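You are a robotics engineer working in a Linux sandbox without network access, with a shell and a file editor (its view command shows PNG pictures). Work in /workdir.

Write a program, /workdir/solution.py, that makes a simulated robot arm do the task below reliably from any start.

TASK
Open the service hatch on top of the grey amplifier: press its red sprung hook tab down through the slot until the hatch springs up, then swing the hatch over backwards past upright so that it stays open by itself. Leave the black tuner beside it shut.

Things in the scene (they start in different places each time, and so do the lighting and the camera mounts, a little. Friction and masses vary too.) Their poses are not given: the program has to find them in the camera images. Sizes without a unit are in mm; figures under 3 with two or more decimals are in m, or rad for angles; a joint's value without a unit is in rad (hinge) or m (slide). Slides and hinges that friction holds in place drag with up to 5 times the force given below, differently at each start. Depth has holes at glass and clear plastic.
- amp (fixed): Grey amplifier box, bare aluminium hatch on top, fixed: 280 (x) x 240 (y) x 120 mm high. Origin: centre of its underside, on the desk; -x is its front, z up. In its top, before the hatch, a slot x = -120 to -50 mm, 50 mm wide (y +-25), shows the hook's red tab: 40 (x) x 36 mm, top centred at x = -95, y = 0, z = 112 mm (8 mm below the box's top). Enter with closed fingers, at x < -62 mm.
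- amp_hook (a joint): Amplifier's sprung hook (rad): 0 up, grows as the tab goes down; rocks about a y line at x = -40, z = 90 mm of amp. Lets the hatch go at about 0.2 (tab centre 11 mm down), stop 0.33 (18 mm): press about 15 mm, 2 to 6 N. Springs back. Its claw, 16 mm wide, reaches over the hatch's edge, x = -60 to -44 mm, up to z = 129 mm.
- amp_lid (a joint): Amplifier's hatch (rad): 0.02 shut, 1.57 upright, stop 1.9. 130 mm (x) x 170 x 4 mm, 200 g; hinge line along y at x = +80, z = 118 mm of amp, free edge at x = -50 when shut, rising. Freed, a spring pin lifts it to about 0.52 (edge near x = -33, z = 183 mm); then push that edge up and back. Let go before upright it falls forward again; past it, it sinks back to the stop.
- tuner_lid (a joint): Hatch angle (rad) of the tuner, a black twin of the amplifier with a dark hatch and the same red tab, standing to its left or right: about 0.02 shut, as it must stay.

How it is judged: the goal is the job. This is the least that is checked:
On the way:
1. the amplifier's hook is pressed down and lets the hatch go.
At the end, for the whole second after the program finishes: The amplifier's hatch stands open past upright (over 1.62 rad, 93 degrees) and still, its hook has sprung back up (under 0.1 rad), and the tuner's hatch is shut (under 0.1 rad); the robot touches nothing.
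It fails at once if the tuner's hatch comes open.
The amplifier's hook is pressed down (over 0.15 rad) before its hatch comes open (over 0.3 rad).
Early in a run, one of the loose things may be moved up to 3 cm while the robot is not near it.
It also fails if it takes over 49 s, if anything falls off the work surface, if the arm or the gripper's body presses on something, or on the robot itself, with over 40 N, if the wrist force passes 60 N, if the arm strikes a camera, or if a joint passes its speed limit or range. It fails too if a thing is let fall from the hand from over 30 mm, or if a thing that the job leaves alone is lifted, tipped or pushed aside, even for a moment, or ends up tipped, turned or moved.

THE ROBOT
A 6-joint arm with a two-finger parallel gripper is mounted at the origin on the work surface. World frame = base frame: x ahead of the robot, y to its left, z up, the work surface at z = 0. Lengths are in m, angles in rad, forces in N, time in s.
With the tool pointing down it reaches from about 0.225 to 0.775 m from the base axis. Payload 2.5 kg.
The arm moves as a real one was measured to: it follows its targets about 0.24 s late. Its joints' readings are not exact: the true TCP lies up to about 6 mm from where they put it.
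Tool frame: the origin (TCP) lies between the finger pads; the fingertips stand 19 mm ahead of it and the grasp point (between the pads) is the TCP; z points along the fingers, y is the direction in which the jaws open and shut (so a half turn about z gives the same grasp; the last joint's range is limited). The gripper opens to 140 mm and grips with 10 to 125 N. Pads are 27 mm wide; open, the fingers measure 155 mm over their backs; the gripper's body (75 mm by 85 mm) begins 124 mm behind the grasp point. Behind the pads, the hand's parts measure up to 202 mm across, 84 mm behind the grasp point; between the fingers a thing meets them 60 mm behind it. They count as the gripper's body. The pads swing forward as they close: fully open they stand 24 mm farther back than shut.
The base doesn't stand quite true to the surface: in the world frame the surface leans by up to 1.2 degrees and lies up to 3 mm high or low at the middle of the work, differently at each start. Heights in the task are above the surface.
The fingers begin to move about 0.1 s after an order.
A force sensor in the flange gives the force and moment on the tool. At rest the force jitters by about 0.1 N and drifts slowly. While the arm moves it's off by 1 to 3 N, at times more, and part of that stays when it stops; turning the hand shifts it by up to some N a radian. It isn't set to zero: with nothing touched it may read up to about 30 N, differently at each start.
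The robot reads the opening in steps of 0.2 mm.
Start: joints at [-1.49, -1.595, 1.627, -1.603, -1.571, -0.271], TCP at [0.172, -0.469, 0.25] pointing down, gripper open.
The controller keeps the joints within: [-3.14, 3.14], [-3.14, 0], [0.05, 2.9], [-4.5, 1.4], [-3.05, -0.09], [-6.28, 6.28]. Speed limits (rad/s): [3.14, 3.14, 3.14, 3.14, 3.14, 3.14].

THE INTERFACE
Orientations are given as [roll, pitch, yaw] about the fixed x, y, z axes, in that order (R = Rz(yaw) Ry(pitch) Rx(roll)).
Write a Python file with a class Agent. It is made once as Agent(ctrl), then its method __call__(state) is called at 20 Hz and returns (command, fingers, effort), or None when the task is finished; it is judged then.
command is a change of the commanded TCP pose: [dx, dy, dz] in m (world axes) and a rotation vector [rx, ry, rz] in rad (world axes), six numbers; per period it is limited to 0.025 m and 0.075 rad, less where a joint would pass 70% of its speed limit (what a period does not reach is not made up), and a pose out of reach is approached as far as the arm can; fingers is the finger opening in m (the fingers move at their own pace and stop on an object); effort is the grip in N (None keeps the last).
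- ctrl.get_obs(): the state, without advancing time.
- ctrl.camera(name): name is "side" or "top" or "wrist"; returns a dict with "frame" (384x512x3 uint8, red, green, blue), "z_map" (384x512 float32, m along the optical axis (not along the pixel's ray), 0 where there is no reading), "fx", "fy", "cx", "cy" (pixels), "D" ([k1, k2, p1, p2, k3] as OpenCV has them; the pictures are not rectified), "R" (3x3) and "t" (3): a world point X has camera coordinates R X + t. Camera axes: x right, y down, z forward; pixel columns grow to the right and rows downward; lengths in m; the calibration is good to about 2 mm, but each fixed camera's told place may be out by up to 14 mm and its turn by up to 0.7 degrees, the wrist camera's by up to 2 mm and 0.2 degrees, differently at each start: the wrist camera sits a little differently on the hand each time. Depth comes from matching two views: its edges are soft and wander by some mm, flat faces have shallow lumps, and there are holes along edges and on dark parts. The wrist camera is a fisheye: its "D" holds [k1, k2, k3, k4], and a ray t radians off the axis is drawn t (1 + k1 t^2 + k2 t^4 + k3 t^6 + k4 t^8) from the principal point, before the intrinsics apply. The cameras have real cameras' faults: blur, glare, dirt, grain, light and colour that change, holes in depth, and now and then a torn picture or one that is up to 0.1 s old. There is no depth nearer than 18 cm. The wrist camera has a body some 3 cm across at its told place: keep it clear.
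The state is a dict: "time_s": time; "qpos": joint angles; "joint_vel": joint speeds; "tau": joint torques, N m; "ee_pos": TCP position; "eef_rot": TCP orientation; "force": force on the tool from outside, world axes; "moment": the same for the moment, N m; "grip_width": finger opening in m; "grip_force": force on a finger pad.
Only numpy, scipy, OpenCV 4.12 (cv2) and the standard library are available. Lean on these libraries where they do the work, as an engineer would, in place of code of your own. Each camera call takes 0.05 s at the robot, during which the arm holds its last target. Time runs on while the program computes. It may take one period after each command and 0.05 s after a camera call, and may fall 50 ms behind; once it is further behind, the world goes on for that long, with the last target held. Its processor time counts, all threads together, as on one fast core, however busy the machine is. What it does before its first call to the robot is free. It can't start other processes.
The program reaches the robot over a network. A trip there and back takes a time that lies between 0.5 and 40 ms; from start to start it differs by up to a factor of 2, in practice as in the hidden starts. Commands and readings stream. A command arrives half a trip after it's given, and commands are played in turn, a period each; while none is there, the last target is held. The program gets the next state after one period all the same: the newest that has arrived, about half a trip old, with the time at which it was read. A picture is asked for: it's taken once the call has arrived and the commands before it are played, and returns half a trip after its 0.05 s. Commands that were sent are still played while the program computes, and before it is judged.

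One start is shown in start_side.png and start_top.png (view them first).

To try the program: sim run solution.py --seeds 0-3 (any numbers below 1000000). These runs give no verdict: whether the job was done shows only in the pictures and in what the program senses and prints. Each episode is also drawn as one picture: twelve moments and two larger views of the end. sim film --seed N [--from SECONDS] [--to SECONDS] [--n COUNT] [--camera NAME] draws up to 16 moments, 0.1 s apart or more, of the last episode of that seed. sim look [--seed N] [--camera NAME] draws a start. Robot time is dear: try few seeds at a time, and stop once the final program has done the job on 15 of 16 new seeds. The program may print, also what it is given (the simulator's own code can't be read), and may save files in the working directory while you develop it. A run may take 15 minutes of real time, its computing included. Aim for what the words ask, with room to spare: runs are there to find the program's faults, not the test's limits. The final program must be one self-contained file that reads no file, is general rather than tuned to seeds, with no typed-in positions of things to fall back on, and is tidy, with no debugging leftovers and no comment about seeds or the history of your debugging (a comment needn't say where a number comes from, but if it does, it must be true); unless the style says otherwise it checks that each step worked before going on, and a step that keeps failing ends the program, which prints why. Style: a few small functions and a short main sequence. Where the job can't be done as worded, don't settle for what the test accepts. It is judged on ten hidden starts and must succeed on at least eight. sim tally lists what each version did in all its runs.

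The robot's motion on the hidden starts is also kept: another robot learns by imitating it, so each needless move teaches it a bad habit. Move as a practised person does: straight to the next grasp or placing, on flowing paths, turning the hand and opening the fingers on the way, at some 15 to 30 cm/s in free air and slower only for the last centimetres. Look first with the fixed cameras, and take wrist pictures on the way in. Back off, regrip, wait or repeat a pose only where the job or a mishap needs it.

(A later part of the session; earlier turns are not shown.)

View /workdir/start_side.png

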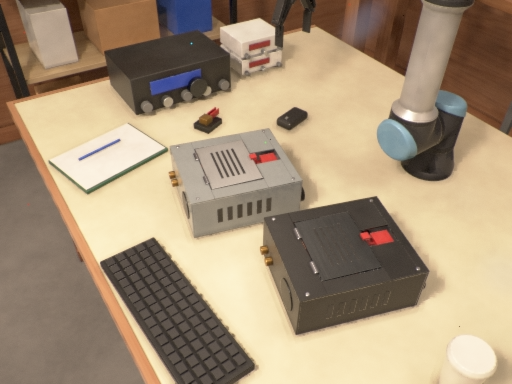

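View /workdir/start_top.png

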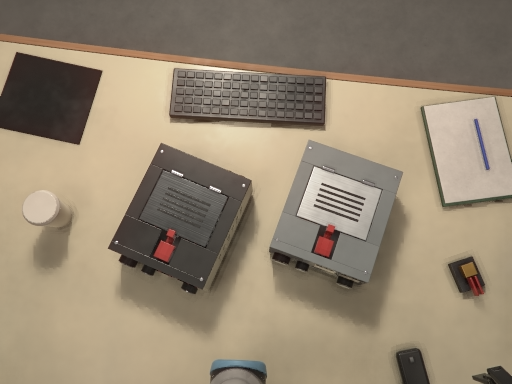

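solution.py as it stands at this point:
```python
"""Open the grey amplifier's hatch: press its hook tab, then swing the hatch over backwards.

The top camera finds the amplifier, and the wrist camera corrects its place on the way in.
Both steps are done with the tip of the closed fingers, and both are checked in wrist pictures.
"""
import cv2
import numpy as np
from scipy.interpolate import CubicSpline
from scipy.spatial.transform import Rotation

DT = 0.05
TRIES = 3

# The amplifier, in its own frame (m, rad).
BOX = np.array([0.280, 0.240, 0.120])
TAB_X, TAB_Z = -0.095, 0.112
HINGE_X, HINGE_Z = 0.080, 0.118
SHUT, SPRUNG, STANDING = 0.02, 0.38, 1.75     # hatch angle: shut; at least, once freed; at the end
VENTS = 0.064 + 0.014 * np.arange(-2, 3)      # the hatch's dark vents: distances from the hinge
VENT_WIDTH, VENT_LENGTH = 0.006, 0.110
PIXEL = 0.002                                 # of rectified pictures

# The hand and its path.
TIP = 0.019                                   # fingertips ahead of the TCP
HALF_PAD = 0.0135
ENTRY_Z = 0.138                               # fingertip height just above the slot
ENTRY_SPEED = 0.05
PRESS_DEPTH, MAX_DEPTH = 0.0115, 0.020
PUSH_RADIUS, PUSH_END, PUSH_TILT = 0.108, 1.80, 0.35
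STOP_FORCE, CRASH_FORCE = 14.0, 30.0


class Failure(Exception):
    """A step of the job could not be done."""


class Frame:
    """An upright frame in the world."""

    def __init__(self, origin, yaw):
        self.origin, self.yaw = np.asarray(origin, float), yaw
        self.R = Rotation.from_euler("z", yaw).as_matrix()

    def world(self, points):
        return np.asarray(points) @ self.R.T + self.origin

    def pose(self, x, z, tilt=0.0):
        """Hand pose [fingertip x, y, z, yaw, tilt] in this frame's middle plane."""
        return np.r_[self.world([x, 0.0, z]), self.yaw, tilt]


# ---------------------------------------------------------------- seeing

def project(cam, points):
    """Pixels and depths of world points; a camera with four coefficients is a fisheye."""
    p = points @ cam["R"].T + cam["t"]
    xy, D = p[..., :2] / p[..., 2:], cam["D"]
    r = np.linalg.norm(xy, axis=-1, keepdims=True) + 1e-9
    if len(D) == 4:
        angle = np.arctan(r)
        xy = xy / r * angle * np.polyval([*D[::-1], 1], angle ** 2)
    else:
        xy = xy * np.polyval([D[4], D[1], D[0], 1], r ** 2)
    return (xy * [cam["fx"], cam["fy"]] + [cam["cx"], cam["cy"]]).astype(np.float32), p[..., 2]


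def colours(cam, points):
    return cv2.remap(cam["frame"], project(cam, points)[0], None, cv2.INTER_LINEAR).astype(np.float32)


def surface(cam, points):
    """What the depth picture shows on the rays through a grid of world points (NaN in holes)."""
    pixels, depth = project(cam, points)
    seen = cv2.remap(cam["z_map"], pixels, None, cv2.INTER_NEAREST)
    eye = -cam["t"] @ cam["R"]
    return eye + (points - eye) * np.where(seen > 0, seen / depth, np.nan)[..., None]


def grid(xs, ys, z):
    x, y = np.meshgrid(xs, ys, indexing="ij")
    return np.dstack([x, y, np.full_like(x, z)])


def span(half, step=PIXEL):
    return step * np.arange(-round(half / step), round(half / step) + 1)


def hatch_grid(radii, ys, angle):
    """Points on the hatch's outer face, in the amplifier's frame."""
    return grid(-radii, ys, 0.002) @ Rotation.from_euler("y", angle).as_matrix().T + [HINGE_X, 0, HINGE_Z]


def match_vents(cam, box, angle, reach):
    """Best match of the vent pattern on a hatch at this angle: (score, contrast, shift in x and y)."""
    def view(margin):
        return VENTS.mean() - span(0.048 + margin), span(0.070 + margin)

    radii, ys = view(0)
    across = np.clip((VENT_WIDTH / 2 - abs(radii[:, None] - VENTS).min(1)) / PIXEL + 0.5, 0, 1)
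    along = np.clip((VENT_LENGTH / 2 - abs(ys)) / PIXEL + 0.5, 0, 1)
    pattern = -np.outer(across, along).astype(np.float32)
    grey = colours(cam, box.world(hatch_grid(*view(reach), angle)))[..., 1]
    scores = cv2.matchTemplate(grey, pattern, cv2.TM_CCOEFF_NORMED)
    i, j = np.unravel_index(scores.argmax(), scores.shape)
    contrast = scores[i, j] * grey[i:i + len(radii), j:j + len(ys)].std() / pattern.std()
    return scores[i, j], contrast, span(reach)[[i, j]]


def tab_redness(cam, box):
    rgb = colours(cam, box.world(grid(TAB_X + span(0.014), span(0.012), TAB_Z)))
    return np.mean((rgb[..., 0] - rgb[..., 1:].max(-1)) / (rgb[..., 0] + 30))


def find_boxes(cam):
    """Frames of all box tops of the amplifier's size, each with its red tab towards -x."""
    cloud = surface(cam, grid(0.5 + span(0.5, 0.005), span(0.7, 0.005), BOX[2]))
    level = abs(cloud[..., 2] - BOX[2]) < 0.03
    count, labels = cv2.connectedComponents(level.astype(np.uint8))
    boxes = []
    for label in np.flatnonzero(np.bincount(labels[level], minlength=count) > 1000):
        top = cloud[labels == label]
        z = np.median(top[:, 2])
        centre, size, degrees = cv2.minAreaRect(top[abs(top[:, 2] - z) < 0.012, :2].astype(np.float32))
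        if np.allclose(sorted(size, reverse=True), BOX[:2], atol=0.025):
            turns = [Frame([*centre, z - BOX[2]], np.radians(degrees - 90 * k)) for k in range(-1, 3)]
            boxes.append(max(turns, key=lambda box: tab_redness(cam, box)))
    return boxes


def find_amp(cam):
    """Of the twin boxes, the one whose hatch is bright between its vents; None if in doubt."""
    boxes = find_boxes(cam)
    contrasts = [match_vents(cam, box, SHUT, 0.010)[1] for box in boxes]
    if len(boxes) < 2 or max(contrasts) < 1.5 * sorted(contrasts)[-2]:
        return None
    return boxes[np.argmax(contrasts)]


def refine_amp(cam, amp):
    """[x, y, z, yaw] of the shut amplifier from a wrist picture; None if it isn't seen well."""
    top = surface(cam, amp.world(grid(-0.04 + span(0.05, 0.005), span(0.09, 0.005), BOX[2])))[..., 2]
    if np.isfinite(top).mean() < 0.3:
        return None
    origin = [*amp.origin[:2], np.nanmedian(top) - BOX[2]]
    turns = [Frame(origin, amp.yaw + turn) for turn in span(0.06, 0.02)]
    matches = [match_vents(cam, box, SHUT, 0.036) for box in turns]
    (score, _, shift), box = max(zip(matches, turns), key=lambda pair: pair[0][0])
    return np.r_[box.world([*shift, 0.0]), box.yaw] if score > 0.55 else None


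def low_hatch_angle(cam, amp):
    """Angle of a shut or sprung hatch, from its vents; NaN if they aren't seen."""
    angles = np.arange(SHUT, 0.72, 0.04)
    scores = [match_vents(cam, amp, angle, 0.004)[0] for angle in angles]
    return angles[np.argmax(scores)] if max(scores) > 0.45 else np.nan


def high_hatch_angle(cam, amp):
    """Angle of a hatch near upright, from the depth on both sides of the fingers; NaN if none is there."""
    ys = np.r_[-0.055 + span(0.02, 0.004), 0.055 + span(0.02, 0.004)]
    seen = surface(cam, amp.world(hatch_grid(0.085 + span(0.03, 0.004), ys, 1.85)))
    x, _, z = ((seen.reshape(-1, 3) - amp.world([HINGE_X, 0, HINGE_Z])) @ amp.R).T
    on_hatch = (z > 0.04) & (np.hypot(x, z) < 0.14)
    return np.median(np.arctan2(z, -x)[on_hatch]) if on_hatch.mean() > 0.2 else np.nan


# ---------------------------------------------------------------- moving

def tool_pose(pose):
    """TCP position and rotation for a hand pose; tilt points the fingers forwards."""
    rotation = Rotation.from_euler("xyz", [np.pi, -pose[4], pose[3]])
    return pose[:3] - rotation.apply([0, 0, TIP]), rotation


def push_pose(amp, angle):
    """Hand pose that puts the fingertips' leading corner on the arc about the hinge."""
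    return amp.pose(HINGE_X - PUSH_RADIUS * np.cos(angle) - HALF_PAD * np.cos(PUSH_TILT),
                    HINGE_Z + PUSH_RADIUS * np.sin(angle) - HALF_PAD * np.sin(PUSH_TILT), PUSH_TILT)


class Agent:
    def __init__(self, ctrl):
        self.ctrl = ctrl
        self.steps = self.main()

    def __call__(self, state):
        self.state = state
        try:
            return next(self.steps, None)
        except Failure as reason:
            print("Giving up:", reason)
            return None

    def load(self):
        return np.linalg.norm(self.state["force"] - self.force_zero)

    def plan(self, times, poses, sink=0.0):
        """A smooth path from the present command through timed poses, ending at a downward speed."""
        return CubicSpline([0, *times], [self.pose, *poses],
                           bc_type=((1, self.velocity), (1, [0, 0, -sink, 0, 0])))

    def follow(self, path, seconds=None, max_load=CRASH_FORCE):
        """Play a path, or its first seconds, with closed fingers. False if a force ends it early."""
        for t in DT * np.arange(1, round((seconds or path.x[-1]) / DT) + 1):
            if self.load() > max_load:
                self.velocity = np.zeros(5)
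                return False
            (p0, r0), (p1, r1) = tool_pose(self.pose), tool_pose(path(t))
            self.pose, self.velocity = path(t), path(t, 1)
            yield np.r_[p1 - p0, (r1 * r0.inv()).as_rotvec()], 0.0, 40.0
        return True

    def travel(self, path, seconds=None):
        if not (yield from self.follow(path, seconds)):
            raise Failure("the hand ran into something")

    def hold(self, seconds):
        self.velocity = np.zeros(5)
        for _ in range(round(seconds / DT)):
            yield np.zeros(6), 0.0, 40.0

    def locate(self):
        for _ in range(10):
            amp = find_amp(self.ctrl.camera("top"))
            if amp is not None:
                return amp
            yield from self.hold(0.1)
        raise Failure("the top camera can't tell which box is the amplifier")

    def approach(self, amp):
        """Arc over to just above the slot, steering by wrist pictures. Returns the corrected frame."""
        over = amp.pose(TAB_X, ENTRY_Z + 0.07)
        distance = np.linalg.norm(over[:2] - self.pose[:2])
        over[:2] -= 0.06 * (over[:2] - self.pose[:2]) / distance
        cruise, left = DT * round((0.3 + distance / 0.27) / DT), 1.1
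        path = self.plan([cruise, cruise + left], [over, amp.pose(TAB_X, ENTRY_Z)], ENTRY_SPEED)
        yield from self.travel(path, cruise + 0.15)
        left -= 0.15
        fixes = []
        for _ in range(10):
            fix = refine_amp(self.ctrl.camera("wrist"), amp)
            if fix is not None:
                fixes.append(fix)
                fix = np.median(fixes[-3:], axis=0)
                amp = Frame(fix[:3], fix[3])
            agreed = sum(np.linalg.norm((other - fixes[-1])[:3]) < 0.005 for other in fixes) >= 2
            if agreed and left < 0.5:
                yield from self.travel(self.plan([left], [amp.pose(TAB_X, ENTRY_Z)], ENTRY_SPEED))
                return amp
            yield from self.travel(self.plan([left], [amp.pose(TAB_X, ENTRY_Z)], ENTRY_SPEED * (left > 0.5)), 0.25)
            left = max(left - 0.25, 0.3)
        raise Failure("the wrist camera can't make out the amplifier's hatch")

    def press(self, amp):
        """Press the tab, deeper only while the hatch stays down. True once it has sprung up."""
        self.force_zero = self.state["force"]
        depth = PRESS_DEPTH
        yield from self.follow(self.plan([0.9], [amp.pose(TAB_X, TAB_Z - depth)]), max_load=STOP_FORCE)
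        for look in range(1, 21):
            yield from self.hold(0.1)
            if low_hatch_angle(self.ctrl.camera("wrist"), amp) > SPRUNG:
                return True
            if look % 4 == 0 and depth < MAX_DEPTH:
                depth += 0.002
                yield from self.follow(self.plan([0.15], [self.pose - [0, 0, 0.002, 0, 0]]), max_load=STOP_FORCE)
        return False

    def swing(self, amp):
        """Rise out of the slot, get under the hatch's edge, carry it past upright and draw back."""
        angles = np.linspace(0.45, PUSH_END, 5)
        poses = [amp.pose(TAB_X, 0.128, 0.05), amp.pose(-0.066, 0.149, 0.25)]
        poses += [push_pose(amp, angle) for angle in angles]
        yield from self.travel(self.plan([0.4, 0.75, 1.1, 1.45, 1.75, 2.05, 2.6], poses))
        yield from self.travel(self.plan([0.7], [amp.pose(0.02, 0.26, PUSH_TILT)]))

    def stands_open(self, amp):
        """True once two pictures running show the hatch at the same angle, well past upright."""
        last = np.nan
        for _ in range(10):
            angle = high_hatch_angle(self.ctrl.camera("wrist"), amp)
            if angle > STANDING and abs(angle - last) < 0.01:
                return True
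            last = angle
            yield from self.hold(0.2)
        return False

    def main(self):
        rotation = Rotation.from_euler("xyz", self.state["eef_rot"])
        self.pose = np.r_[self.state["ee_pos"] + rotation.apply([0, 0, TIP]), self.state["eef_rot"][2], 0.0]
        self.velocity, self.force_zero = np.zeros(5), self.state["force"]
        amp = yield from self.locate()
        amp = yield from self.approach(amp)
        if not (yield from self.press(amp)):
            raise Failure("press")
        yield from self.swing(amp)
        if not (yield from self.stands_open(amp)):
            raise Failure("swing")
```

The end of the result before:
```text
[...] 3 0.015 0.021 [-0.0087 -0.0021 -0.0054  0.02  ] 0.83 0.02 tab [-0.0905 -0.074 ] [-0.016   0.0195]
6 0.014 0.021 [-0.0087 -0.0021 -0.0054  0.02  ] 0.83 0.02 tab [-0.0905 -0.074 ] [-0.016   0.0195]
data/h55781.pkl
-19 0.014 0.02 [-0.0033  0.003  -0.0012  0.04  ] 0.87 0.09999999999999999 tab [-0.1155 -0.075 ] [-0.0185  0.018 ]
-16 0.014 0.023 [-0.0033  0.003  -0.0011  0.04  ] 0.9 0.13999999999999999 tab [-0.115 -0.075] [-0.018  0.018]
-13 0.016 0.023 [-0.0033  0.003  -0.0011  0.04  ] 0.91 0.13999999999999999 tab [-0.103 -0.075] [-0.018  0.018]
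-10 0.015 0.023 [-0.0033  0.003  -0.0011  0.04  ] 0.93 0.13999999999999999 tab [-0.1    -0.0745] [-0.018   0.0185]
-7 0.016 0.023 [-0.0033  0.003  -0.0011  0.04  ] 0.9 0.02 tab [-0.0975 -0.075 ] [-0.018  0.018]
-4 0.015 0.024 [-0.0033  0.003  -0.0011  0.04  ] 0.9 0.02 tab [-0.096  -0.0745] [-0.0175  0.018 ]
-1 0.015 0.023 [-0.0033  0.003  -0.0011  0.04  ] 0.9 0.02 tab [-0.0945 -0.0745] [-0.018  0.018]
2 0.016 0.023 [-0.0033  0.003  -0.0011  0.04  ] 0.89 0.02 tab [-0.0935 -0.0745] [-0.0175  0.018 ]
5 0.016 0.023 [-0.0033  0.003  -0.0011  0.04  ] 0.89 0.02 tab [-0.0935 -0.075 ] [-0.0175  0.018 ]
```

```bash
cd /workdir; cat > dev.py <<'E'
exec(open('/workdir/solution.py').read())
import pickle,os
LOG={'st':[],'cam':[],'call':[]}
def _wrap(name):
    f=globals()[name]
    def g(*a):
        r=f(*a); LOG['call'].append((name,len(LOG['st']),np.r_[r.origin,r.yaw] if isinstance(r,Frame) else r, np.r_[a[1].origin,a[1].yaw] if len(a)>1 else None)); return r
    globals()[name]=g
for n in('find_amp','refine_amp','low_hatch_angle','high_hatch_angle'): _wrap(n)
class C:
    def __init__(s,c): s.c=c
    def camera(s,n):
        r=s.c.camera(n); LOG['cam'].append((n,len(LOG['st']),r)); return r
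    def get_obs(s): return s.c.get_obs()
Base=Agent
class Agent(Base):
    def __init__(s,c): Base.__init__(s,C(c))
    def __call__(s,st):
        r=Base.__call__(s,st); LOG['st'].append((st,s.pose.copy()))
        if r is None:
            LOG['end']={n:s.ctrl.c.camera(n) for n in('side','wrist')}
            a=LOG['call'][0][2]; fn='/workdir/runs/r%d.pkl'%int(a[0]*1e5)
            pickle.dump(LOG,open(fn,'wb')); print(fn,'t',round(st['time_s'],2))
            for n,i,v,_ in LOG['call']: print(n,i,None if v is None else np.round(v,4))
        return r
E
mkdir -p runs
cat > tr.py <<'E'
import sys,pickle
from solution import *
np.set_printoptions(suppress=True,precision=1,linewidth=170)
L=pickle.load(open(sys.argv[1],'rb')); a=[c[3] for c in L['call'] if c[0]=='low_hatch_angle'][0]; A=Frame(a[:3],a[3])
i0=[c[1] for c in L['call'] if c[0]=='refine_amp'][0]; f0=L['st'][i0][0]['force']; pp=None
for i,(st,p) in enumerate(L['st']):
    tip=st['ee_pos']+Rotation.from_euler('xyz',st['eef_rot']).apply([0,0,TIP])
    v=0 if pp is None else np.linalg.norm(tip-pp[0])/(st['time_s']-pp[1]+1e-9); pp=tip,st['time_s']
    if i>=i0-3: print(i,'%.2f'%st['time_s'],'cmd',(p[:3]-A.origin)@A.R*1e3,'act',(tip-A.origin)@A.R*1e3,'v %.2f'%v,'F',(st['force']-f0)@A.R,[np.round(c[2],2).item() for c in L['call'] if c[1]==i and 'angle' in c[0]])
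E
sim run dev.py --seeds 0-1; python3 tr.py $(ls runs/*|head -1)
```

```text
seed 0: ran (10.83 s)
  peaks (forces smoothed over 0.04 s; joint_speed as a share of its limit): {'wrist_N': 18.72, 'joint_speed': 0.28}
  printed:
    /workdir/runs/r55855.pkl t 9.36
    find_amp 0 [ 0.5586  0.1849  0.0107 -0.3191]
    refine_amp 64 [ 0.5533  0.1885  0.0098 -0.2791]
    refine_amp 69 [ 0.5533  0.1885  0.0098 -0.2791]
    refine_amp 74 [ 0.5533  0.1885  0.0097 -0.2791]
    low_hatch_angle 103 0.06
    low_hatch_angle 105 0.1
    low_hatch_angle 107 0.42
    high_hatch_angle 173 1.7566
    high_hatch_angle 177 1.7583
seed 1: ran (9.25 s)
  peaks (forces smoothed over 0.04 s; joint_speed as a share of its limit): {'wrist_N': 21.66, 'joint_speed': 0.23}
  printed:
    /workdir/runs/r51929.pkl t 7.78
    find_amp 0 [ 0.5193 -0.1934 -0.0105  0.2581]
    refine_amp 36 [ 0.5278 -0.2075  0.003   0.2981]
    refine_amp 41 [ 0.5278 -0.2075  0.0035  0.2981]
    refine_amp 46 [ 0.5284 -0.2094  0.0038  0.2981]
    low_hatch_angle 75 0.1
    low_hatch_angle 77 0.46
    high_hatch_angle 143 1.9174
    high_hatch_angle 147 1.9154
seed 0 drawn, picture: /workdir/pics/film_18_0.png
seed 1 drawn, picture: /workdir/pics/film_18_1.png
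2 run
33 1.71 cmd [-145.4   -4.5  191.2] act [-193.5  -30.7  205.3] v 0.21 F [-0.4 -2.  -2.8] []
34 1.76 cmd [-139.3   -1.3  188.3] act [-184.5  -26.   203.1] v 0.21 F [-0.7 -1.4 -2.2] []
35 1.81 cmd [-133.8    1.6  185.2] act [-176.   -21.5  200.8] v 0.20 F [-0.   0.2 -1.6] []
36 1.86 cmd [-128.7    4.1  182.2] act [-167.9  -17.2  198.5] v 0.19 F [0. 0. 0.] []
37 1.97 cmd [-124.1    6.   179.3] act [-152.4   -8.9  192.9] v 0.17 F [ 1.2  1.7 -2. ] []
38 2.02 cmd [-120.     7.4  176.5] act [-146.8   -5.8  190.7] v 0.13 F [-0.   0.4 -3. ] []
39 2.07 cmd [-116.2    8.3  173.7] act [-141.9   -3.2  188.5] v 0.12 F [-0.6 -0.3 -2.8] []
40 2.12 cmd [-112.8    8.8  171.1] act [-137.2   -0.8  186.2] v 0.11 F [-0.4 -0.2 -2.5] []
41 2.17 cmd [-109.8    9.   168.5] act [-132.7    1.3  183.8] v 0.11 F [ 0.4  0.7 -3.3] []
42 2.28 cmd [-107.1    8.8  166. ] act [-123.2    5.1  178. ] v 0.10 F [ 0.5  0.9 -2. ] []
43 2.33 cmd [-104.8    8.4  163.6] act [-120.1    6.2  175.9] v 0.08 F [ 0.1  0.2 -2.2] []
44 2.38 cmd [-102.8    7.7  161.2] act [-117.3    7.   174. ] v 0.07 F [ 0.3  1.4 -2.3] []
45 2.43 cmd [-101.     6.9  158.9] act [-114.7    7.5  172. ] v 0.07 F [-0.9  0.5 -2.1] []
46 2.48 cmd [-99.6   6.  156.5] act [-112.1    7.8  169.9] v 0.07 F [-0.1  0.9 -2.4] []
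47 2.59 cmd [-98.3   5.  154.3] act [-107.1    7.7  165.2] v 0.06 F [ 0.5  1.4 -2.8] []
48 2.64 cmd [-97.3   3.9 152. ] act [-105.3    7.5  163.3] v 0.05 F [ 0.3  0.8 -1.6] []
49 2.69 cmd [-96.5   2.9 149.7] act [-103.7    7.2  161.6] v 0.05 F [ 0.1  0.6 -1.9] []
50 2.74 cmd [-95.9   2.  147.5] act [-102.3    6.7  159.8] v 0.05 F [-0.5  0.1 -2.2] []
51 2.79 cmd [-95.5   1.2 145.2] act [-101.     6.   157.8] v 0.05 F [ 0.   1.3 -2. ] []
52 2.84 cmd [-95.2   0.6 142.9] act [-99.8   5.3 155.8] v 0.05 F [ 0.   0.6 -1.7] []
53 2.89 cmd [-95.    0.2 140.5] act [-98.7   4.5 153.7] v 0.05 F [-0.6  0.8 -1.6] []
54 2.94 cmd [-95.   0. 138.] act [-97.8   3.6 151.6] v 0.05 F [-0.8  1.  -1.7] []
55 2.99 cmd [-95.    0.  135.4] act [-97.1   2.8 149.3] v 0.05 F [-0.2  0.1 -2.2] []
56 3.04 cmd [-95.    0.  132.8] act [-96.5   2.1 147.1] v 0.05 F [ 0.5  0.3 -2.2] []
57 3.09 cmd [-95.   0. 130.] act [-96.    1.5 144.8] v 0.05 F [-0.2  0.9 -3. ] []
58 3.14 cmd [-95.    0.  127.2] act [-95.7   1.  142.4] v 0.05 F [ 0.8  0.9 -2.1] []
59 3.19 cmd [-95.    0.  124.4] act [-95.5   0.7 139.9] v 0.05 F [ 0.2 -0.3 -2.5] []
60 3.24 cmd [-95.    0.  121.6] act [-95.3   0.5 137.4] v 0.05 F [ 0.5  0.7 -2.8] []
61 3.29 cmd [-95.    0.  118.9] act [-95.2   0.3 134.9] v 0.05 F [ 0.7  0.4 -2.2] []
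62 3.34 cmd [-95.    0.  116.2] act [-95.1   0.2 132.2] v 0.05 F [-0.4  0.7 -2.6] []
63 3.39 cmd [-95.    0.  113.6] act [-95.1   0.1 129.5] v 0.05 F [ 0.1 -0.3 -1.8] []
64 3.44 cmd [-95.    0.  111.2] act [-95.    0.  126.8] v 0.05 F [-0.  -0.1 -1.2] []
65 3.49 cmd [-95.    0.  108.9] act [-95.    0.  124.1] v 0.05 F [ 0.8 -0.2 -3.3] []
66 3.54 cmd [-95.    0.  106.9] act [-95.   -0.  121.4] v 0.05 F [ 0.2  0.4 -3.5] []
67 3.59 cmd [-95.    0.  105.1] act [-95.   -0.  118.7] v 0.05 F [ 0.8  0.4 -3. ] []
68 3.64 cmd [-95.    0.  103.5] act [-95.   -0.  116.2] v 0.05 F [ 0.8 -0.4 -3. ] []
69 3.69 cmd [-95.    0.  102.2] act [-95.   -0.  113.8] v 0.05 F [-0.2  0.1 -2.3] []
70 3.74 cmd [-95.    0.  101.3] act [-95.3  -0.1 111.6] v 0.04 F [-6.   2.   4.3] []
71 3.79 cmd [-95.    0.  100.7] act [-95.6  -0.2 109.5] v 0.04 F [-7.9  2.4  5.3] []
72 3.84 cmd [-95.    0.  100.5] act [-95.8  -0.3 107.7] v 0.04 F [-10.2   2.2   6.2] []
73 3.89 cmd [-95.    0.  100.5] act [-96.   -0.4 106. ] v 0.03 F [-11.9   1.7   8. ] []
74 3.94 cmd [-95.    0.  100.5] act [-96.3  -0.4 104.6] v 0.03 F [-14.3   1.8   7.5] []
75 3.99 cmd [-95.    0.  100.5] act [-96.6  -0.4 103.4] v 0.02 F [-16.5   2.1   7.7] [0.1]
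76 4.11 cmd [-95.    0.  100.5] act [-96.9  -0.4 101.7] v 0.01 F [-16.6   2.8   7.1] []
77 4.16 cmd [-95.2   0.  101.2] act [-97.   -0.4 101.4] v 0.01 F [-18.2   2.6   7.7] [0.46]
78 4.27 cmd [-95.7   0.  103.2] act [-97.   -0.4 100.9] v 0.00 F [-18.9   2.5   7.7] []
79 4.32 cmd [-96.3  -0.  106.1] act [-97.1  -0.4 100.8] v 0.00 F [-18.7   2.5   7.8] []
80 4.37 cmd [-96.8   0.  109.9] act [-97.1  -0.4 100.9] v 0.00 F [-18.3   2.3   7.4] []
81 4.42 cmd [-97.1   0.  114.2] act [-97.1  -0.4 101.3] v 0.01 F [-16.5   1.7   6.7] []
82 4.47 cmd [-97.1  -0.  118.8] act [-97.1  -0.3 102.4] v 0.02 F [-13.    1.3   5.4] []
83 4.52 cmd [-96.4   0.  123.5] act [-96.9  -0.3 104.1] v 0.03 F [-6.7  0.8  4. ] []
84 4.57 cmd [-95.   0. 128.] act [-96.5  -0.3 106.5] v 0.05 F [0.3 0.2 1.4] []
85 4.62 cmd [-92.7  -0.  132.2] act [-96.1  -0.2 109.5] v 0.06 F [ 2.2 -0.4 -0.3] []
86 4.67 cmd [-89.7   0.  135.9] act [-96.1  -0.2 112.8] v 0.07 F [ 1.7  0.1 -2.2] []
87 4.72 cmd [-85.9   0.  139.3] act [-96.   -0.1 116.4] v 0.07 F [ 0.4  0.3 -2.8] []
88 4.77 cmd [-81.5   0.  142.3] act [-95.3  -0.  120.3] v 0.08 F [ 0.4  0.6 -2.2] []
89 4.82 cmd [-76.7  -0.  144.9] act [-94.    0.  124.2] v 0.08 F [ 0.2  0.1 -2.6] []
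90 4.87 cmd [-71.5  -0.  147.2] act [-92.2   0.  128. ] v 0.08 F [ 0.1  0.  -2. ] []
91 4.92 cmd [-66.  -0. 149.] act [-89.7   0.1 131.5] v 0.09 F [-0.9  0.2 -2.7] []
92 4.97 cmd [-60.4  -0.  150.5] act [-86.6   0.2 134.9] v 0.09 F [-1.3 -1.1 -1.7] []
93 5.02 cmd [-54.7  -0.  151.8] act [-83.    0.2 137.9] v 0.10 F [-0.6 -0.1 -0.1] []
94 5.07 cmd [-49.2  -0.  153. ] act [-78.8   0.2 140.7] v 0.10 F [-1.8 -0.4 -1.3] []
95 5.12 cmd [-43.8  -0.  154.3] act [-74.3   0.2 143.1] v 0.10 F [-1.2  0.2 -0.6] []
96 5.17 cmd [-38.7  -0.  155.8] act [-69.4   0.2 145.3] v 0.11 F [-1.9  0.4 -0.7] []
97 5.22 cmd [-34.1  -0.  157.8] act [-64.3   0.1 147.2] v 0.11 F [-1.5  1.  -1.1] []
98 5.27 cmd [-29.9  -0.  160.3] act [-59.1   0.1 149. ] v 0.11 F [-1.9  0.6 -1.6] []
99 5.32 cmd [-26.4  -0.  163.6] act [-53.9   0.  150.7] v 0.11 F [-2.3  0.4  0.2] []
100 5.37 cmd [-23.3  -0.  167.4] act [-48.8   0.  152.4] v 0.11 F [-2.4  0.4 -0.3] []
101 5.42 cmd [-20.6   0.  171.6] act [-43.9   0.  154.3] v 0.11 F [-2.1 -0.4 -1.7] []
102 5.47 cmd [-17.9   0.  176.1] act [-39.3  -0.  156.5] v 0.10 F [-2.4  0.3 -0.9] []
103 5.52 cmd [-15.2  -0.  180.7] act [-35.3  -0.1 159. ] v 0.10 F [-14.6   1.8   6.2] []
104 5.57 cmd [-12.3  -0.  185.4] act [-31.9  -0.3 162. ] v 0.09 F [-8.6  0.6  3.6] []
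105 5.62 cmd [ -8.9   0.  189.9] act [-28.2  -0.3 165.5] v 0.10 F [-8.4  0.4  1.7] []
106 5.67 cmd [ -5.   -0.  194.1] act [-24.8  -0.4 169.2] v 0.10 F [-6.8 -0.8  1. ] []
107 5.72 cmd [ -0.5   0.  198.1] act [-21.5  -0.4 173.2] v 0.10 F [-5.6 -0.8 -0.9] []
108 5.77 cmd [  4.3   0.  201.7] act [-18.3  -0.4 177.4] v 0.11 F [-3.3 -0.3 -1.9] []
109 5.82 cmd [  9.5  -0.  205. ] act [-14.9  -0.3 181.5] v 0.11 F [-3.2  0.3 -2.5] []
110 5.87 cmd [ 15.    0.  208.1] act [-11.3  -0.3 185.7] v 0.11 F [-2.7  0.1 -1.8] []
111 5.92 cmd [ 20.8  -0.  210.8] act [ -7.5  -0.3 189.8] v 0.11 F [-3.7  0.7 -1.6] []
112 5.97 cmd [ 26.6  -0.  213.3] act [ -3.3  -0.3 193.8] v 0.11 F [-4.3  0.4 -1.6] []
113 6.02 cmd [ 32.5  -0.  215.4] act [  1.2  -0.3 197.5] v 0.12 F [-2.2  0.6 -2.2] []
114 6.07 cmd [ 38.4   0.  217.2] act [  6.   -0.3 201. ] v 0.12 F [-2.3 -0.6 -0.9] []
115 6.12 cmd [ 44.3   0.  218.7] act [ 11.1  -0.4 204.3] v 0.12 F [-3.2 -0.2 -1.4] []
116 6.17 cmd [ 50.    0.  219.9] act [ 16.4  -0.4 207.3] v 0.12 F [-3.6 -1.4 -0.8] []
117 6.22 cmd [ 55.6   0.  220.7] act [ 21.9  -0.5 210. ] v 0.12 F [-3.1  0.   0.2] []
118 6.27 cmd [ 61.   -0.  221.2] act [ 27.5  -0.5 212.4] v 0.12 F [-4.  -0.2 -0.3] []
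119 6.32 cmd [ 66.2   0.  221.4] act [ 33.1  -0.5 214.5] v 0.12 F [-3.9 -0.1 -0.5] []
120 6.37 cmd [ 71.   -0.  221.4] act [ 38.8  -0.5 216.3] v 0.12 F [-3.6 -1.  -1.3] []
121 6.42 cmd [ 75.5   0.  221.1] act [ 44.5  -0.5 217.8] v 0.12 F [-2.9 -0.2 -0.1] []
122 6.47 cmd [ 79.5  -0.  220.8] act [ 50.   -0.5 218.9] v 0.11 F [-2.8 -1.  -1.1] []
123 6.52 cmd [ 83.1  -0.  220.3] act [ 55.4  -0.5 219.7] v 0.11 F [-3.4 -0.8  0. ] []
124 6.57 cmd [ 86.1   0.  219.8] act [ 60.6  -0.4 220.2] v 0.10 F [-2.6  0.1 -0.4] []
125 6.62 cmd [ 88.5  -0.  219.3] act [ 65.5  -0.4 220.5] v 0.10 F [-2.9 -0.  -0.3] []
126 6.67 cmd [ 90.3  -0.  218.9] act [ 70.1  -0.3 220.6] v 0.09 F [-3.4 -0.4  0.9] []
127 6.72 cmd [ 91.5  -0.  218.7] act [ 74.3  -0.3 220.5] v 0.08 F [-3.2 -1.1 -0.4] []
128 6.77 cmd [ 91.9  -0.  218.5] act [ 78.1  -0.2 220.2] v 0.08 F [-2.5 -0.6  0.4] []
129 6.82 cmd [ 90.8  -0.  219.2] act [ 81.4  -0.2 219.9] v 0.07 F [-2.   0.8 -1.3] []
130 6.87 cmd [ 87.9  -0.  220.8] act [ 84.2  -0.1 219.6] v 0.06 F [-1.4  0.5 -0.6] []
131 6.92 cmd [ 83.4  -0.  223.4] act [ 86.4  -0.1 219.4] v 0.04 F [-2.3  0.5 -0.7] []
132 6.97 cmd [ 77.6  -0.  226.8] act [ 87.8  -0.  219.2] v 0.03 F [-1.1  0.2  0.3] []
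133 7.02 cmd [ 70.9   0.  230.6] act [ 88.2   0.1 219.4] v 0.01 F [-0.7 -0.3 -0.1] []
134 7.07 cmd [ 63.6   0.  234.9] act [ 87.4   0.  220.2] v 0.02 F [-1.4 -0.9 -0.6] []
135 7.12 cmd [ 55.9  -0.  239.3] act [ 85.4   0.1 221.5] v 0.05 F [-2.   1.1 -0.2] []
136 7.17 cmd [ 48.3  -0.  243.7] act [ 82.2   0.  223.5] v 0.08 F [-1.2  0.9 -1.8] []
137 7.22 cmd [ 40.9   0.  247.9] act [ 77.9  -0.  226.2] v 0.10 F [-0.6  0.6 -1.1] []
138 7.27 cmd [ 34.2   0.  251.8] act [ 72.7  -0.1 229.3] v 0.12 F [-1.6 -0.9 -0.8] []
139 7.32 cmd [ 28.5   0.  255.1] act [ 66.8  -0.2 232.9] v 0.14 F [-2.  -0.5  0. ] []
140 7.37 cmd [ 24.   -0.  257.7] act [ 60.4  -0.3 236.7] v 0.15 F [-2.  -0.3  0.6] []
141 7.42 cmd [ 21.    0.  259.4] act [ 53.8  -0.4 240.6] v 0.15 F [-2.6  0.1 -1.1] []
142 7.47 cmd [ 20.   0. 260.] act [ 47.3  -0.5 244.4] v 0.15 F [-1.7 -0.6  0.4] []
143 7.52 cmd [ 20.   0. 260.] act [ 41.2  -0.5 248. ] v 0.14 F [-2.7  0.2  0.7] [1.92]
144 7.63 cmd [ 20.   0. 260.] act [ 30.1  -0.5 254.4] v 0.11 F [-1.5 -0.4 -0.1] []
145 7.68 cmd [ 20.   0. 260.] act [ 27.   -0.4 256.2] v 0.07 F [-2.1 -0.7  0.4] []
146 7.73 cmd [ 20.   0. 260.] act [ 24.8  -0.3 257.4] v 0.05 F [-1.8  0.1  0.5] []
147 7.78 cmd [ 20.   0. 260.] act [ 23.3  -0.2 258.3] v 0.04 F [-2.1 -0.6  0.2] [1.92]
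```

View /workdir/pics/film_18_0.png

```bash
cd /workdir; python3 tr.py runs/r55855.pkl | sed -n '30,130p'; sim film --seed 0 --from 5 --to 9.5 --n 16 --camera side
```

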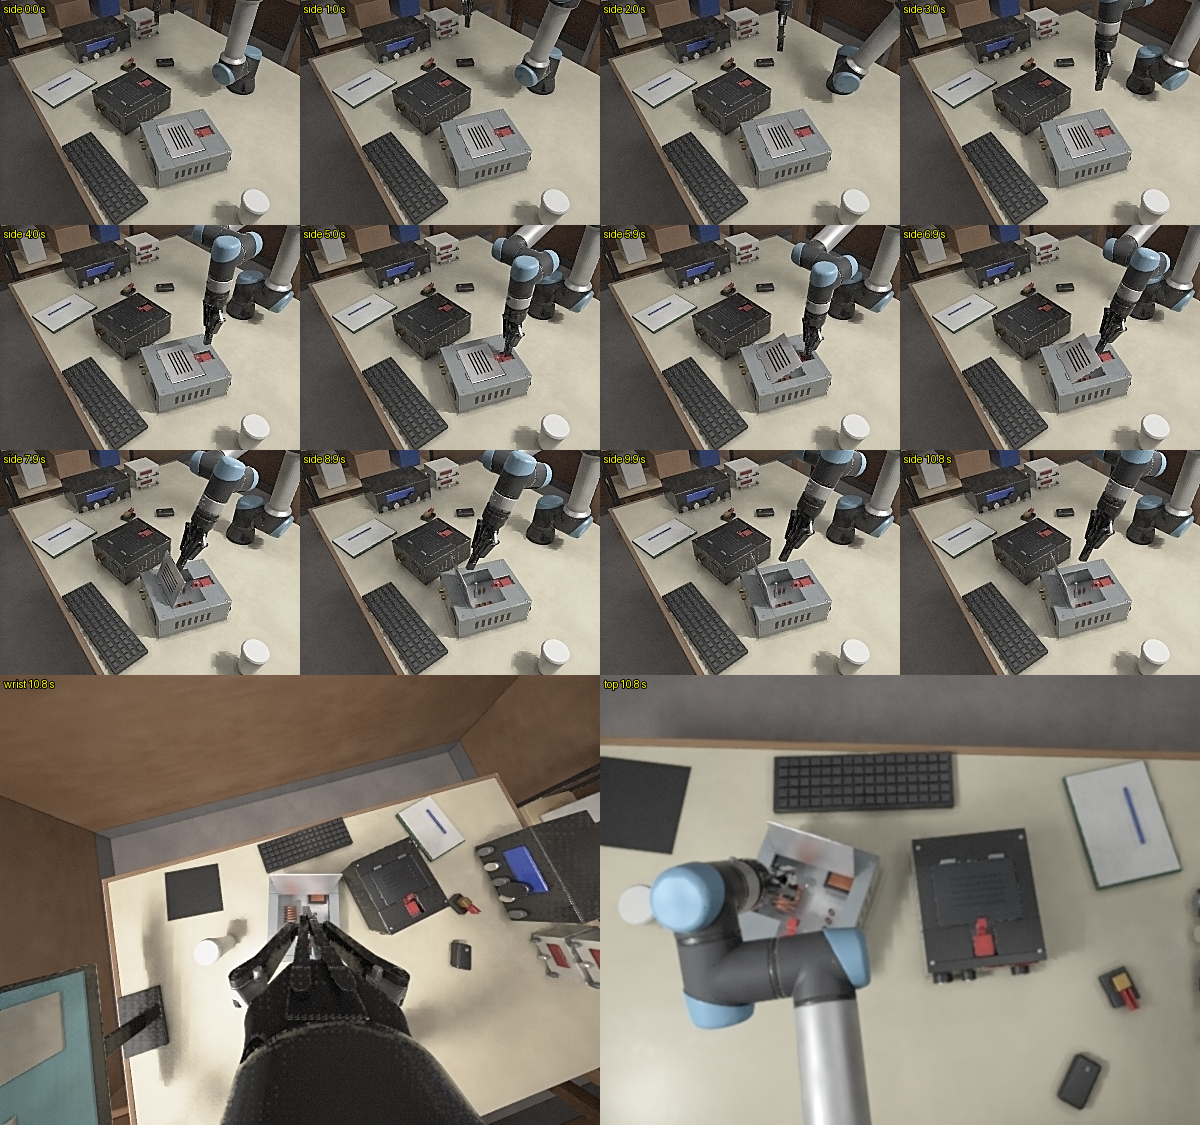

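```text
90 4.76 cmd [-95.   -0.  116.2] act [-94.9  -0.1 132.4] v 0.06 F [-0.1 -1.7 -0.7] []
91 4.81 cmd [-95.   -0.  113.6] act [-94.9  -0.  129.7] v 0.06 F [-0.9 -1.8  0.1] []
92 4.86 cmd [-95.   -0.  111.2] act [-94.9  -0.  126.9] v 0.06 F [-0.4 -2.  -0.5] []
93 4.91 cmd [-95.   -0.  108.9] act [-94.9   0.  124.1] v 0.05 F [-0.1 -1.3 -0.2] []
94 4.96 cmd [-95.    0.  106.9] act [-94.9   0.  121.4] v 0.05 F [-1.1 -1.3 -0.3] []
95 5.01 cmd [-95.   -0.  105.1] act [-94.9   0.  118.8] v 0.05 F [-0.5 -1.5 -0.3] []
96 5.06 cmd [-95.   -0.  103.5] act [-94.9   0.  116.2] v 0.05 F [ 0.1 -1.6 -0.3] []
97 5.11 cmd [-95.   -0.  102.2] act [-94.9   0.  113.8] v 0.05 F [-1.6 -1.8 -0.1] []
98 5.16 cmd [-95.   -0.  101.3] act [-95.    0.  111.5] v 0.05 F [-1.9 -2.4 -0.4] []
99 5.21 cmd [-95.   -0.  100.7] act [-95.1   0.1 109.4] v 0.04 F [-7.3 -2.5  6.3] []
100 5.26 cmd [-95.   -0.  100.5] act [-95.5   0.1 107.5] v 0.04 F [-8.6 -2.7  7.7] []
101 5.31 cmd [-95.   -0.  100.5] act [-95.7   0.2 105.8] v 0.03 F [-9.6 -1.8  6.9] []
102 5.36 cmd [-95.   -0.  100.5] act [-96.    0.2 104.4] v 0.03 F [-12.1  -1.5   9.1] []
103 5.41 cmd [-95.   -0.  100.5] act [-96.2   0.2 103.2] v 0.02 F [-14.3  -1.6   9.2] [0.06]
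104 5.53 cmd [-95.   -0.  100.5] act [-96.5   0.3 101.5] v 0.01 F [-13.8  -2.4   8.9] []
105 5.58 cmd [-95.   -0.  100.5] act [-96.5   0.3 101.1] v 0.01 F [-14.6  -1.9   8.5] [0.1]
106 5.69 cmd [-95.   -0.  100.5] act [-96.6   0.3 100.6] v 0.00 F [-15.5  -2.4   9. ] []
107 5.74 cmd [-95.2  -0.  101.2] act [-96.6   0.3 100.5] v 0.00 F [-15.   -2.    9.3] [0.42]
108 5.85 cmd [-95.7   0.  103.2] act [-96.6   0.3 100.4] v 0.00 F [-15.6  -2.    8.9] []
109 5.90 cmd [-96.3  -0.  106.1] act [-96.7   0.3 100.4] v 0.00 F [-15.5  -1.9   9. ] []
110 5.95 cmd [-96.8   0.  109.9] act [-96.7   0.3 100.5] v 0.00 F [-14.1  -1.9   8.3] []
111 6.00 cmd [-97.1  -0.  114.2] act [-96.7   0.2 101. ] v 0.01 F [-12.   -1.    7.9] []
112 6.05 cmd [-97.1   0.  118.8] act [-96.5   0.2 102.2] v 0.02 F [-8.9 -1.6  6.3] []
113 6.10 cmd [-96.4  -0.  123.5] act [-96.3   0.2 104. ] v 0.04 F [-3.1 -0.3  3.7] []
114 6.15 cmd [-95.  -0. 128.] act [-95.9   0.1 106.5] v 0.05 F [ 2.1 -0.8  1.9] []
115 6.20 cmd [-92.7   0.  132.2] act [-95.9   0.1 109.4] v 0.06 F [ 1.7 -1.4  0.9] []
116 6.25 cmd [-89.7  -0.  135.9] act [-96.2   0.  112.7] v 0.07 F [-1.2 -1.3 -1.1] []
117 6.30 cmd [-85.9   0.  139.3] act [-96.    0.  116.3] v 0.07 F [-1.3 -1.7 -0.8] []
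118 6.35 cmd [-81.5  -0.  142.3] act [-95.2   0.  120.2] v 0.08 F [-0.5 -1.4 -0.2] []
119 6.40 cmd [-76.7   0.  144.9] act [-93.9  -0.  124.2] v 0.08 F [-0.9 -1.7 -1.3] []
120 6.45 cmd [-71.5  -0.  147.2] act [-92.   0. 128.] v 0.09 F [-1.1 -0.8 -1.2] []
121 6.50 cmd [-66.  -0. 149.] act [-89.5   0.  131.6] v 0.09 F [-1.7 -2.  -1.5] []
122 6.55 cmd [-60.4   0.  150.5] act [-86.4   0.  134.9] v 0.09 F [-1.8 -2.1 -1.6] []
123 6.60 cmd [-54.7   0.  151.8] act [-82.7   0.  138. ] v 0.10 F [-0.7 -2.4 -1.6] []
124 6.65 cmd [-49.2   0.  153. ] act [-78.5   0.  140.7] v 0.10 F [ 0.  -1.4 -2.3] []
125 6.70 cmd [-43.8   0.  154.3] act [-74.    0.1 143.1] v 0.10 F [ 0.4 -0.6 -1.8] []
126 6.75 cmd [-38.7   0.  155.8] act [-69.1   0.1 145.3] v 0.11 F [-1.  -1.3 -1.8] []
127 6.80 cmd [-34.1   0.  157.8] act [-64.1   0.1 147.2] v 0.11 F [-1.6 -1.3 -3. ] []
128 6.85 cmd [-29.9   0.  160.3] act [-58.9   0.1 149. ] v 0.11 F [ 0.2 -0.8 -2.1] []
129 6.90 cmd [-26.4   0.  163.6] act [-53.7   0.1 150.7] v 0.11 F [-1.  -2.1 -0.5] []
130 6.95 cmd [-23.3   0.  167.4] act [-48.7   0.1 152.5] v 0.11 F [-1.2 -1.9 -2.6] []
131 7.00 cmd [-20.6   0.  171.6] act [-43.8   0.1 154.4] v 0.10 F [-0.7 -1.1 -3.8] []
132 7.05 cmd [-17.9   0.  176.1] act [-39.3   0.1 156.5] v 0.10 F [-0.4 -1.9 -2.9] []
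133 7.10 cmd [-15.2  -0.  180.7] act [-35.6   0.1 158.9] v 0.09 F [-27.8  -4.6  11.3] []
134 7.15 cmd [-12.3   0.  185.4] act [-32.2   0.3 161.8] v 0.09 F [-12.   -2.1   3. ] []
135 7.20 cmd [ -8.9  -0.  189.9] act [-28.4   0.3 165.4] v 0.11 F [-7.6 -0.6 -0.3] []
136 7.25 cmd [ -5.   -0.  194.1] act [-24.8   0.3 169.2] v 0.10 F [-5.7 -2.1 -2.5] []
137 7.30 cmd [ -0.5   0.  198.1] act [-21.5   0.3 173.2] v 0.10 F [-3.8 -2.6 -2.6] []
138 7.35 cmd [  4.3  -0.  201.7] act [-18.2   0.2 177.3] v 0.11 F [ 0.1 -1.  -4.2] []
139 7.40 cmd [  9.5   0.  205. ] act [-14.8   0.2 181.5] v 0.11 F [-0.6 -1.6 -4.2] []
140 7.45 cmd [ 15.    0.  208.1] act [-11.2   0.2 185.6] v 0.11 F [-0.3 -1.4 -5.4] []
141 7.50 cmd [ 20.8  -0.  210.8] act [ -7.4   0.2 189.8] v 0.11 F [-0.5 -0.8 -4.1] []
142 7.55 cmd [ 26.6   0.  213.3] act [ -3.2   0.2 193.7] v 0.12 F [-0.7 -0.6 -4.8] []
143 7.60 cmd [ 32.5  -0.  215.4] act [  1.3   0.2 197.5] v 0.12 F [-0.2 -1.3 -5.2] []
144 7.65 cmd [ 38.4  -0.  217.2] act [  6.2   0.2 201. ] v 0.12 F [-0.8 -2.3 -4.6] []
145 7.70 cmd [ 44.3   0.  218.7] act [ 11.2   0.2 204.2] v 0.12 F [-0.9 -1.4 -5.3] []
146 7.75 cmd [ 50.    0.  219.9] act [ 16.6   0.2 207.2] v 0.12 F [-1.1 -2.1 -4.3] []
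147 7.80 cmd [ 55.6  -0.  220.7] act [ 22.1   0.1 209.9] v 0.12 F [-0.9 -2.  -3.9] []
148 7.85 cmd [ 61.   -0.  221.2] act [ 27.7   0.1 212.3] v 0.12 F [-0.3 -2.1 -3.4] []
149 7.90 cmd [ 66.2  -0.  221.4] act [ 33.3   0.1 214.4] v 0.12 F [-1.6 -1.3 -2.9] []
150 7.95 cmd [ 71.   -0.  221.4] act [ 39.    0.1 216.2] v 0.12 F [-2.2 -2.2 -2.5] []
151 8.00 cmd [ 75.5  -0.  221.1] act [ 44.7   0.1 217.7] v 0.12 F [-2.  -2.4 -2.7] []
152 8.05 cmd [ 79.5  -0.  220.8] act [ 50.2   0.1 218.8] v 0.11 F [-1.  -1.3 -3.8] []
153 8.10 cmd [ 83.1  -0.  220.3] act [ 55.6   0.1 219.7] v 0.11 F [-0.6 -1.5 -2.9] []
154 8.15 cmd [ 86.1  -0.  219.8] act [ 60.8   0.1 220.2] v 0.10 F [-1.2 -2.7 -3.2] []
155 8.20 cmd [ 88.5  -0.  219.3] act [ 65.7   0.1 220.5] v 0.10 F [-1.2 -2.1 -2.7] []
156 8.25 cmd [ 90.3   0.  218.9] act [ 70.2   0.  220.5] v 0.09 F [-0.6 -2.9 -2.9] []
157 8.30 cmd [ 91.5   0.  218.7] act [ 74.5   0.  220.5] v 0.08 F [-0.1 -1.7 -3.3] []
158 8.35 cmd [ 91.9   0.  218.5] act [ 78.2   0.  220.2] v 0.08 F [-0.5 -2.8 -3. ] []
159 8.40 cmd [ 90.8   0.  219.2] act [ 81.5   0.  219.9] v 0.07 F [-0.9 -1.7 -3.1] []
160 8.45 cmd [ 87.9   0.  220.8] act [ 84.3  -0.  219.6] v 0.06 F [-0.4 -1.2 -2.8] []
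161 8.50 cmd [ 83.4   0.  223.4] act [ 86.4  -0.  219.3] v 0.04 F [ 0.5 -0.7 -3.6] []
162 8.55 cmd [ 77.6  -0.  226.8] act [ 87.8  -0.  219.2] v 0.03 F [-0.1 -0.9 -3.9] []
163 8.60 cmd [ 70.9   0.  230.6] act [ 88.2  -0.1 219.3] v 0.01 F [ 0.6 -1.4 -4. ] []
164 8.65 cmd [ 63.6   0.  234.9] act [ 87.4  -0.1 220.1] v 0.02 F [ 0.9 -2.1 -3.9] []
165 8.70 cmd [ 55.9   0.  239.3] act [ 85.5  -0.1 221.4] v 0.05 F [ 1.  -1.4 -3.5] []
166 8.75 cmd [ 48.3  -0.  243.7] act [ 82.3  -0.1 223.5] v 0.08 F [ 1.8 -0.6 -4.4] []
167 8.80 cmd [ 40.9   0.  247.9] act [ 78.   -0.  226.1] v 0.10 F [ 1.6 -0.8 -4.4] []
168 8.85 cmd [ 34.2  -0.  251.8] act [ 72.8   0.  229.2] v 0.12 F [ 0.5 -1.  -4.2] []
169 8.90 cmd [ 28.5   0.  255.1] act [ 66.9   0.1 232.8] v 0.14 F [ 1.1 -2.5 -4.3] []
170 8.95 cmd [ 24.   -0.  257.7] act [ 60.5   0.2 236.7] v 0.15 F [-0.6 -2.9 -4. ] []
171 9.00 cmd [ 21.    0.  259.4] act [ 53.9   0.2 240.6] v 0.15 F [ 0.2 -2.2 -2.9] []
172 9.05 cmd [ 20.   0. 260.] act [ 47.5   0.3 244.4] v 0.15 F [-0.4 -2.3 -3.8] []
173 9.10 cmd [ 20.   0. 260.] act [ 41.4   0.3 248. ] v 0.14 F [-0.  -1.3 -4. ] [1.76]
174 9.21 cmd [ 20.   0. 260.] act [ 30.8   0.3 254.2] v 0.11 F [-0.5 -2.2 -3.8] []
175 9.26 cmd [ 20.   0. 260.] act [ 27.6   0.3 256. ] v 0.07 F [ 0.  -1.4 -2.4] []
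176 9.31 cmd [ 20.   0. 260.] act [ 25.2   0.2 257.3] v 0.05 F [ 0.5 -2.  -3.6] []
177 9.36 cmd [ 20.   0. 260.] act [ 23.6   0.2 258.2] v 0.04 F [ 1.1 -0.1 -4. ] [1.76]
picture: /workdir/pics/part_0_0.png
```

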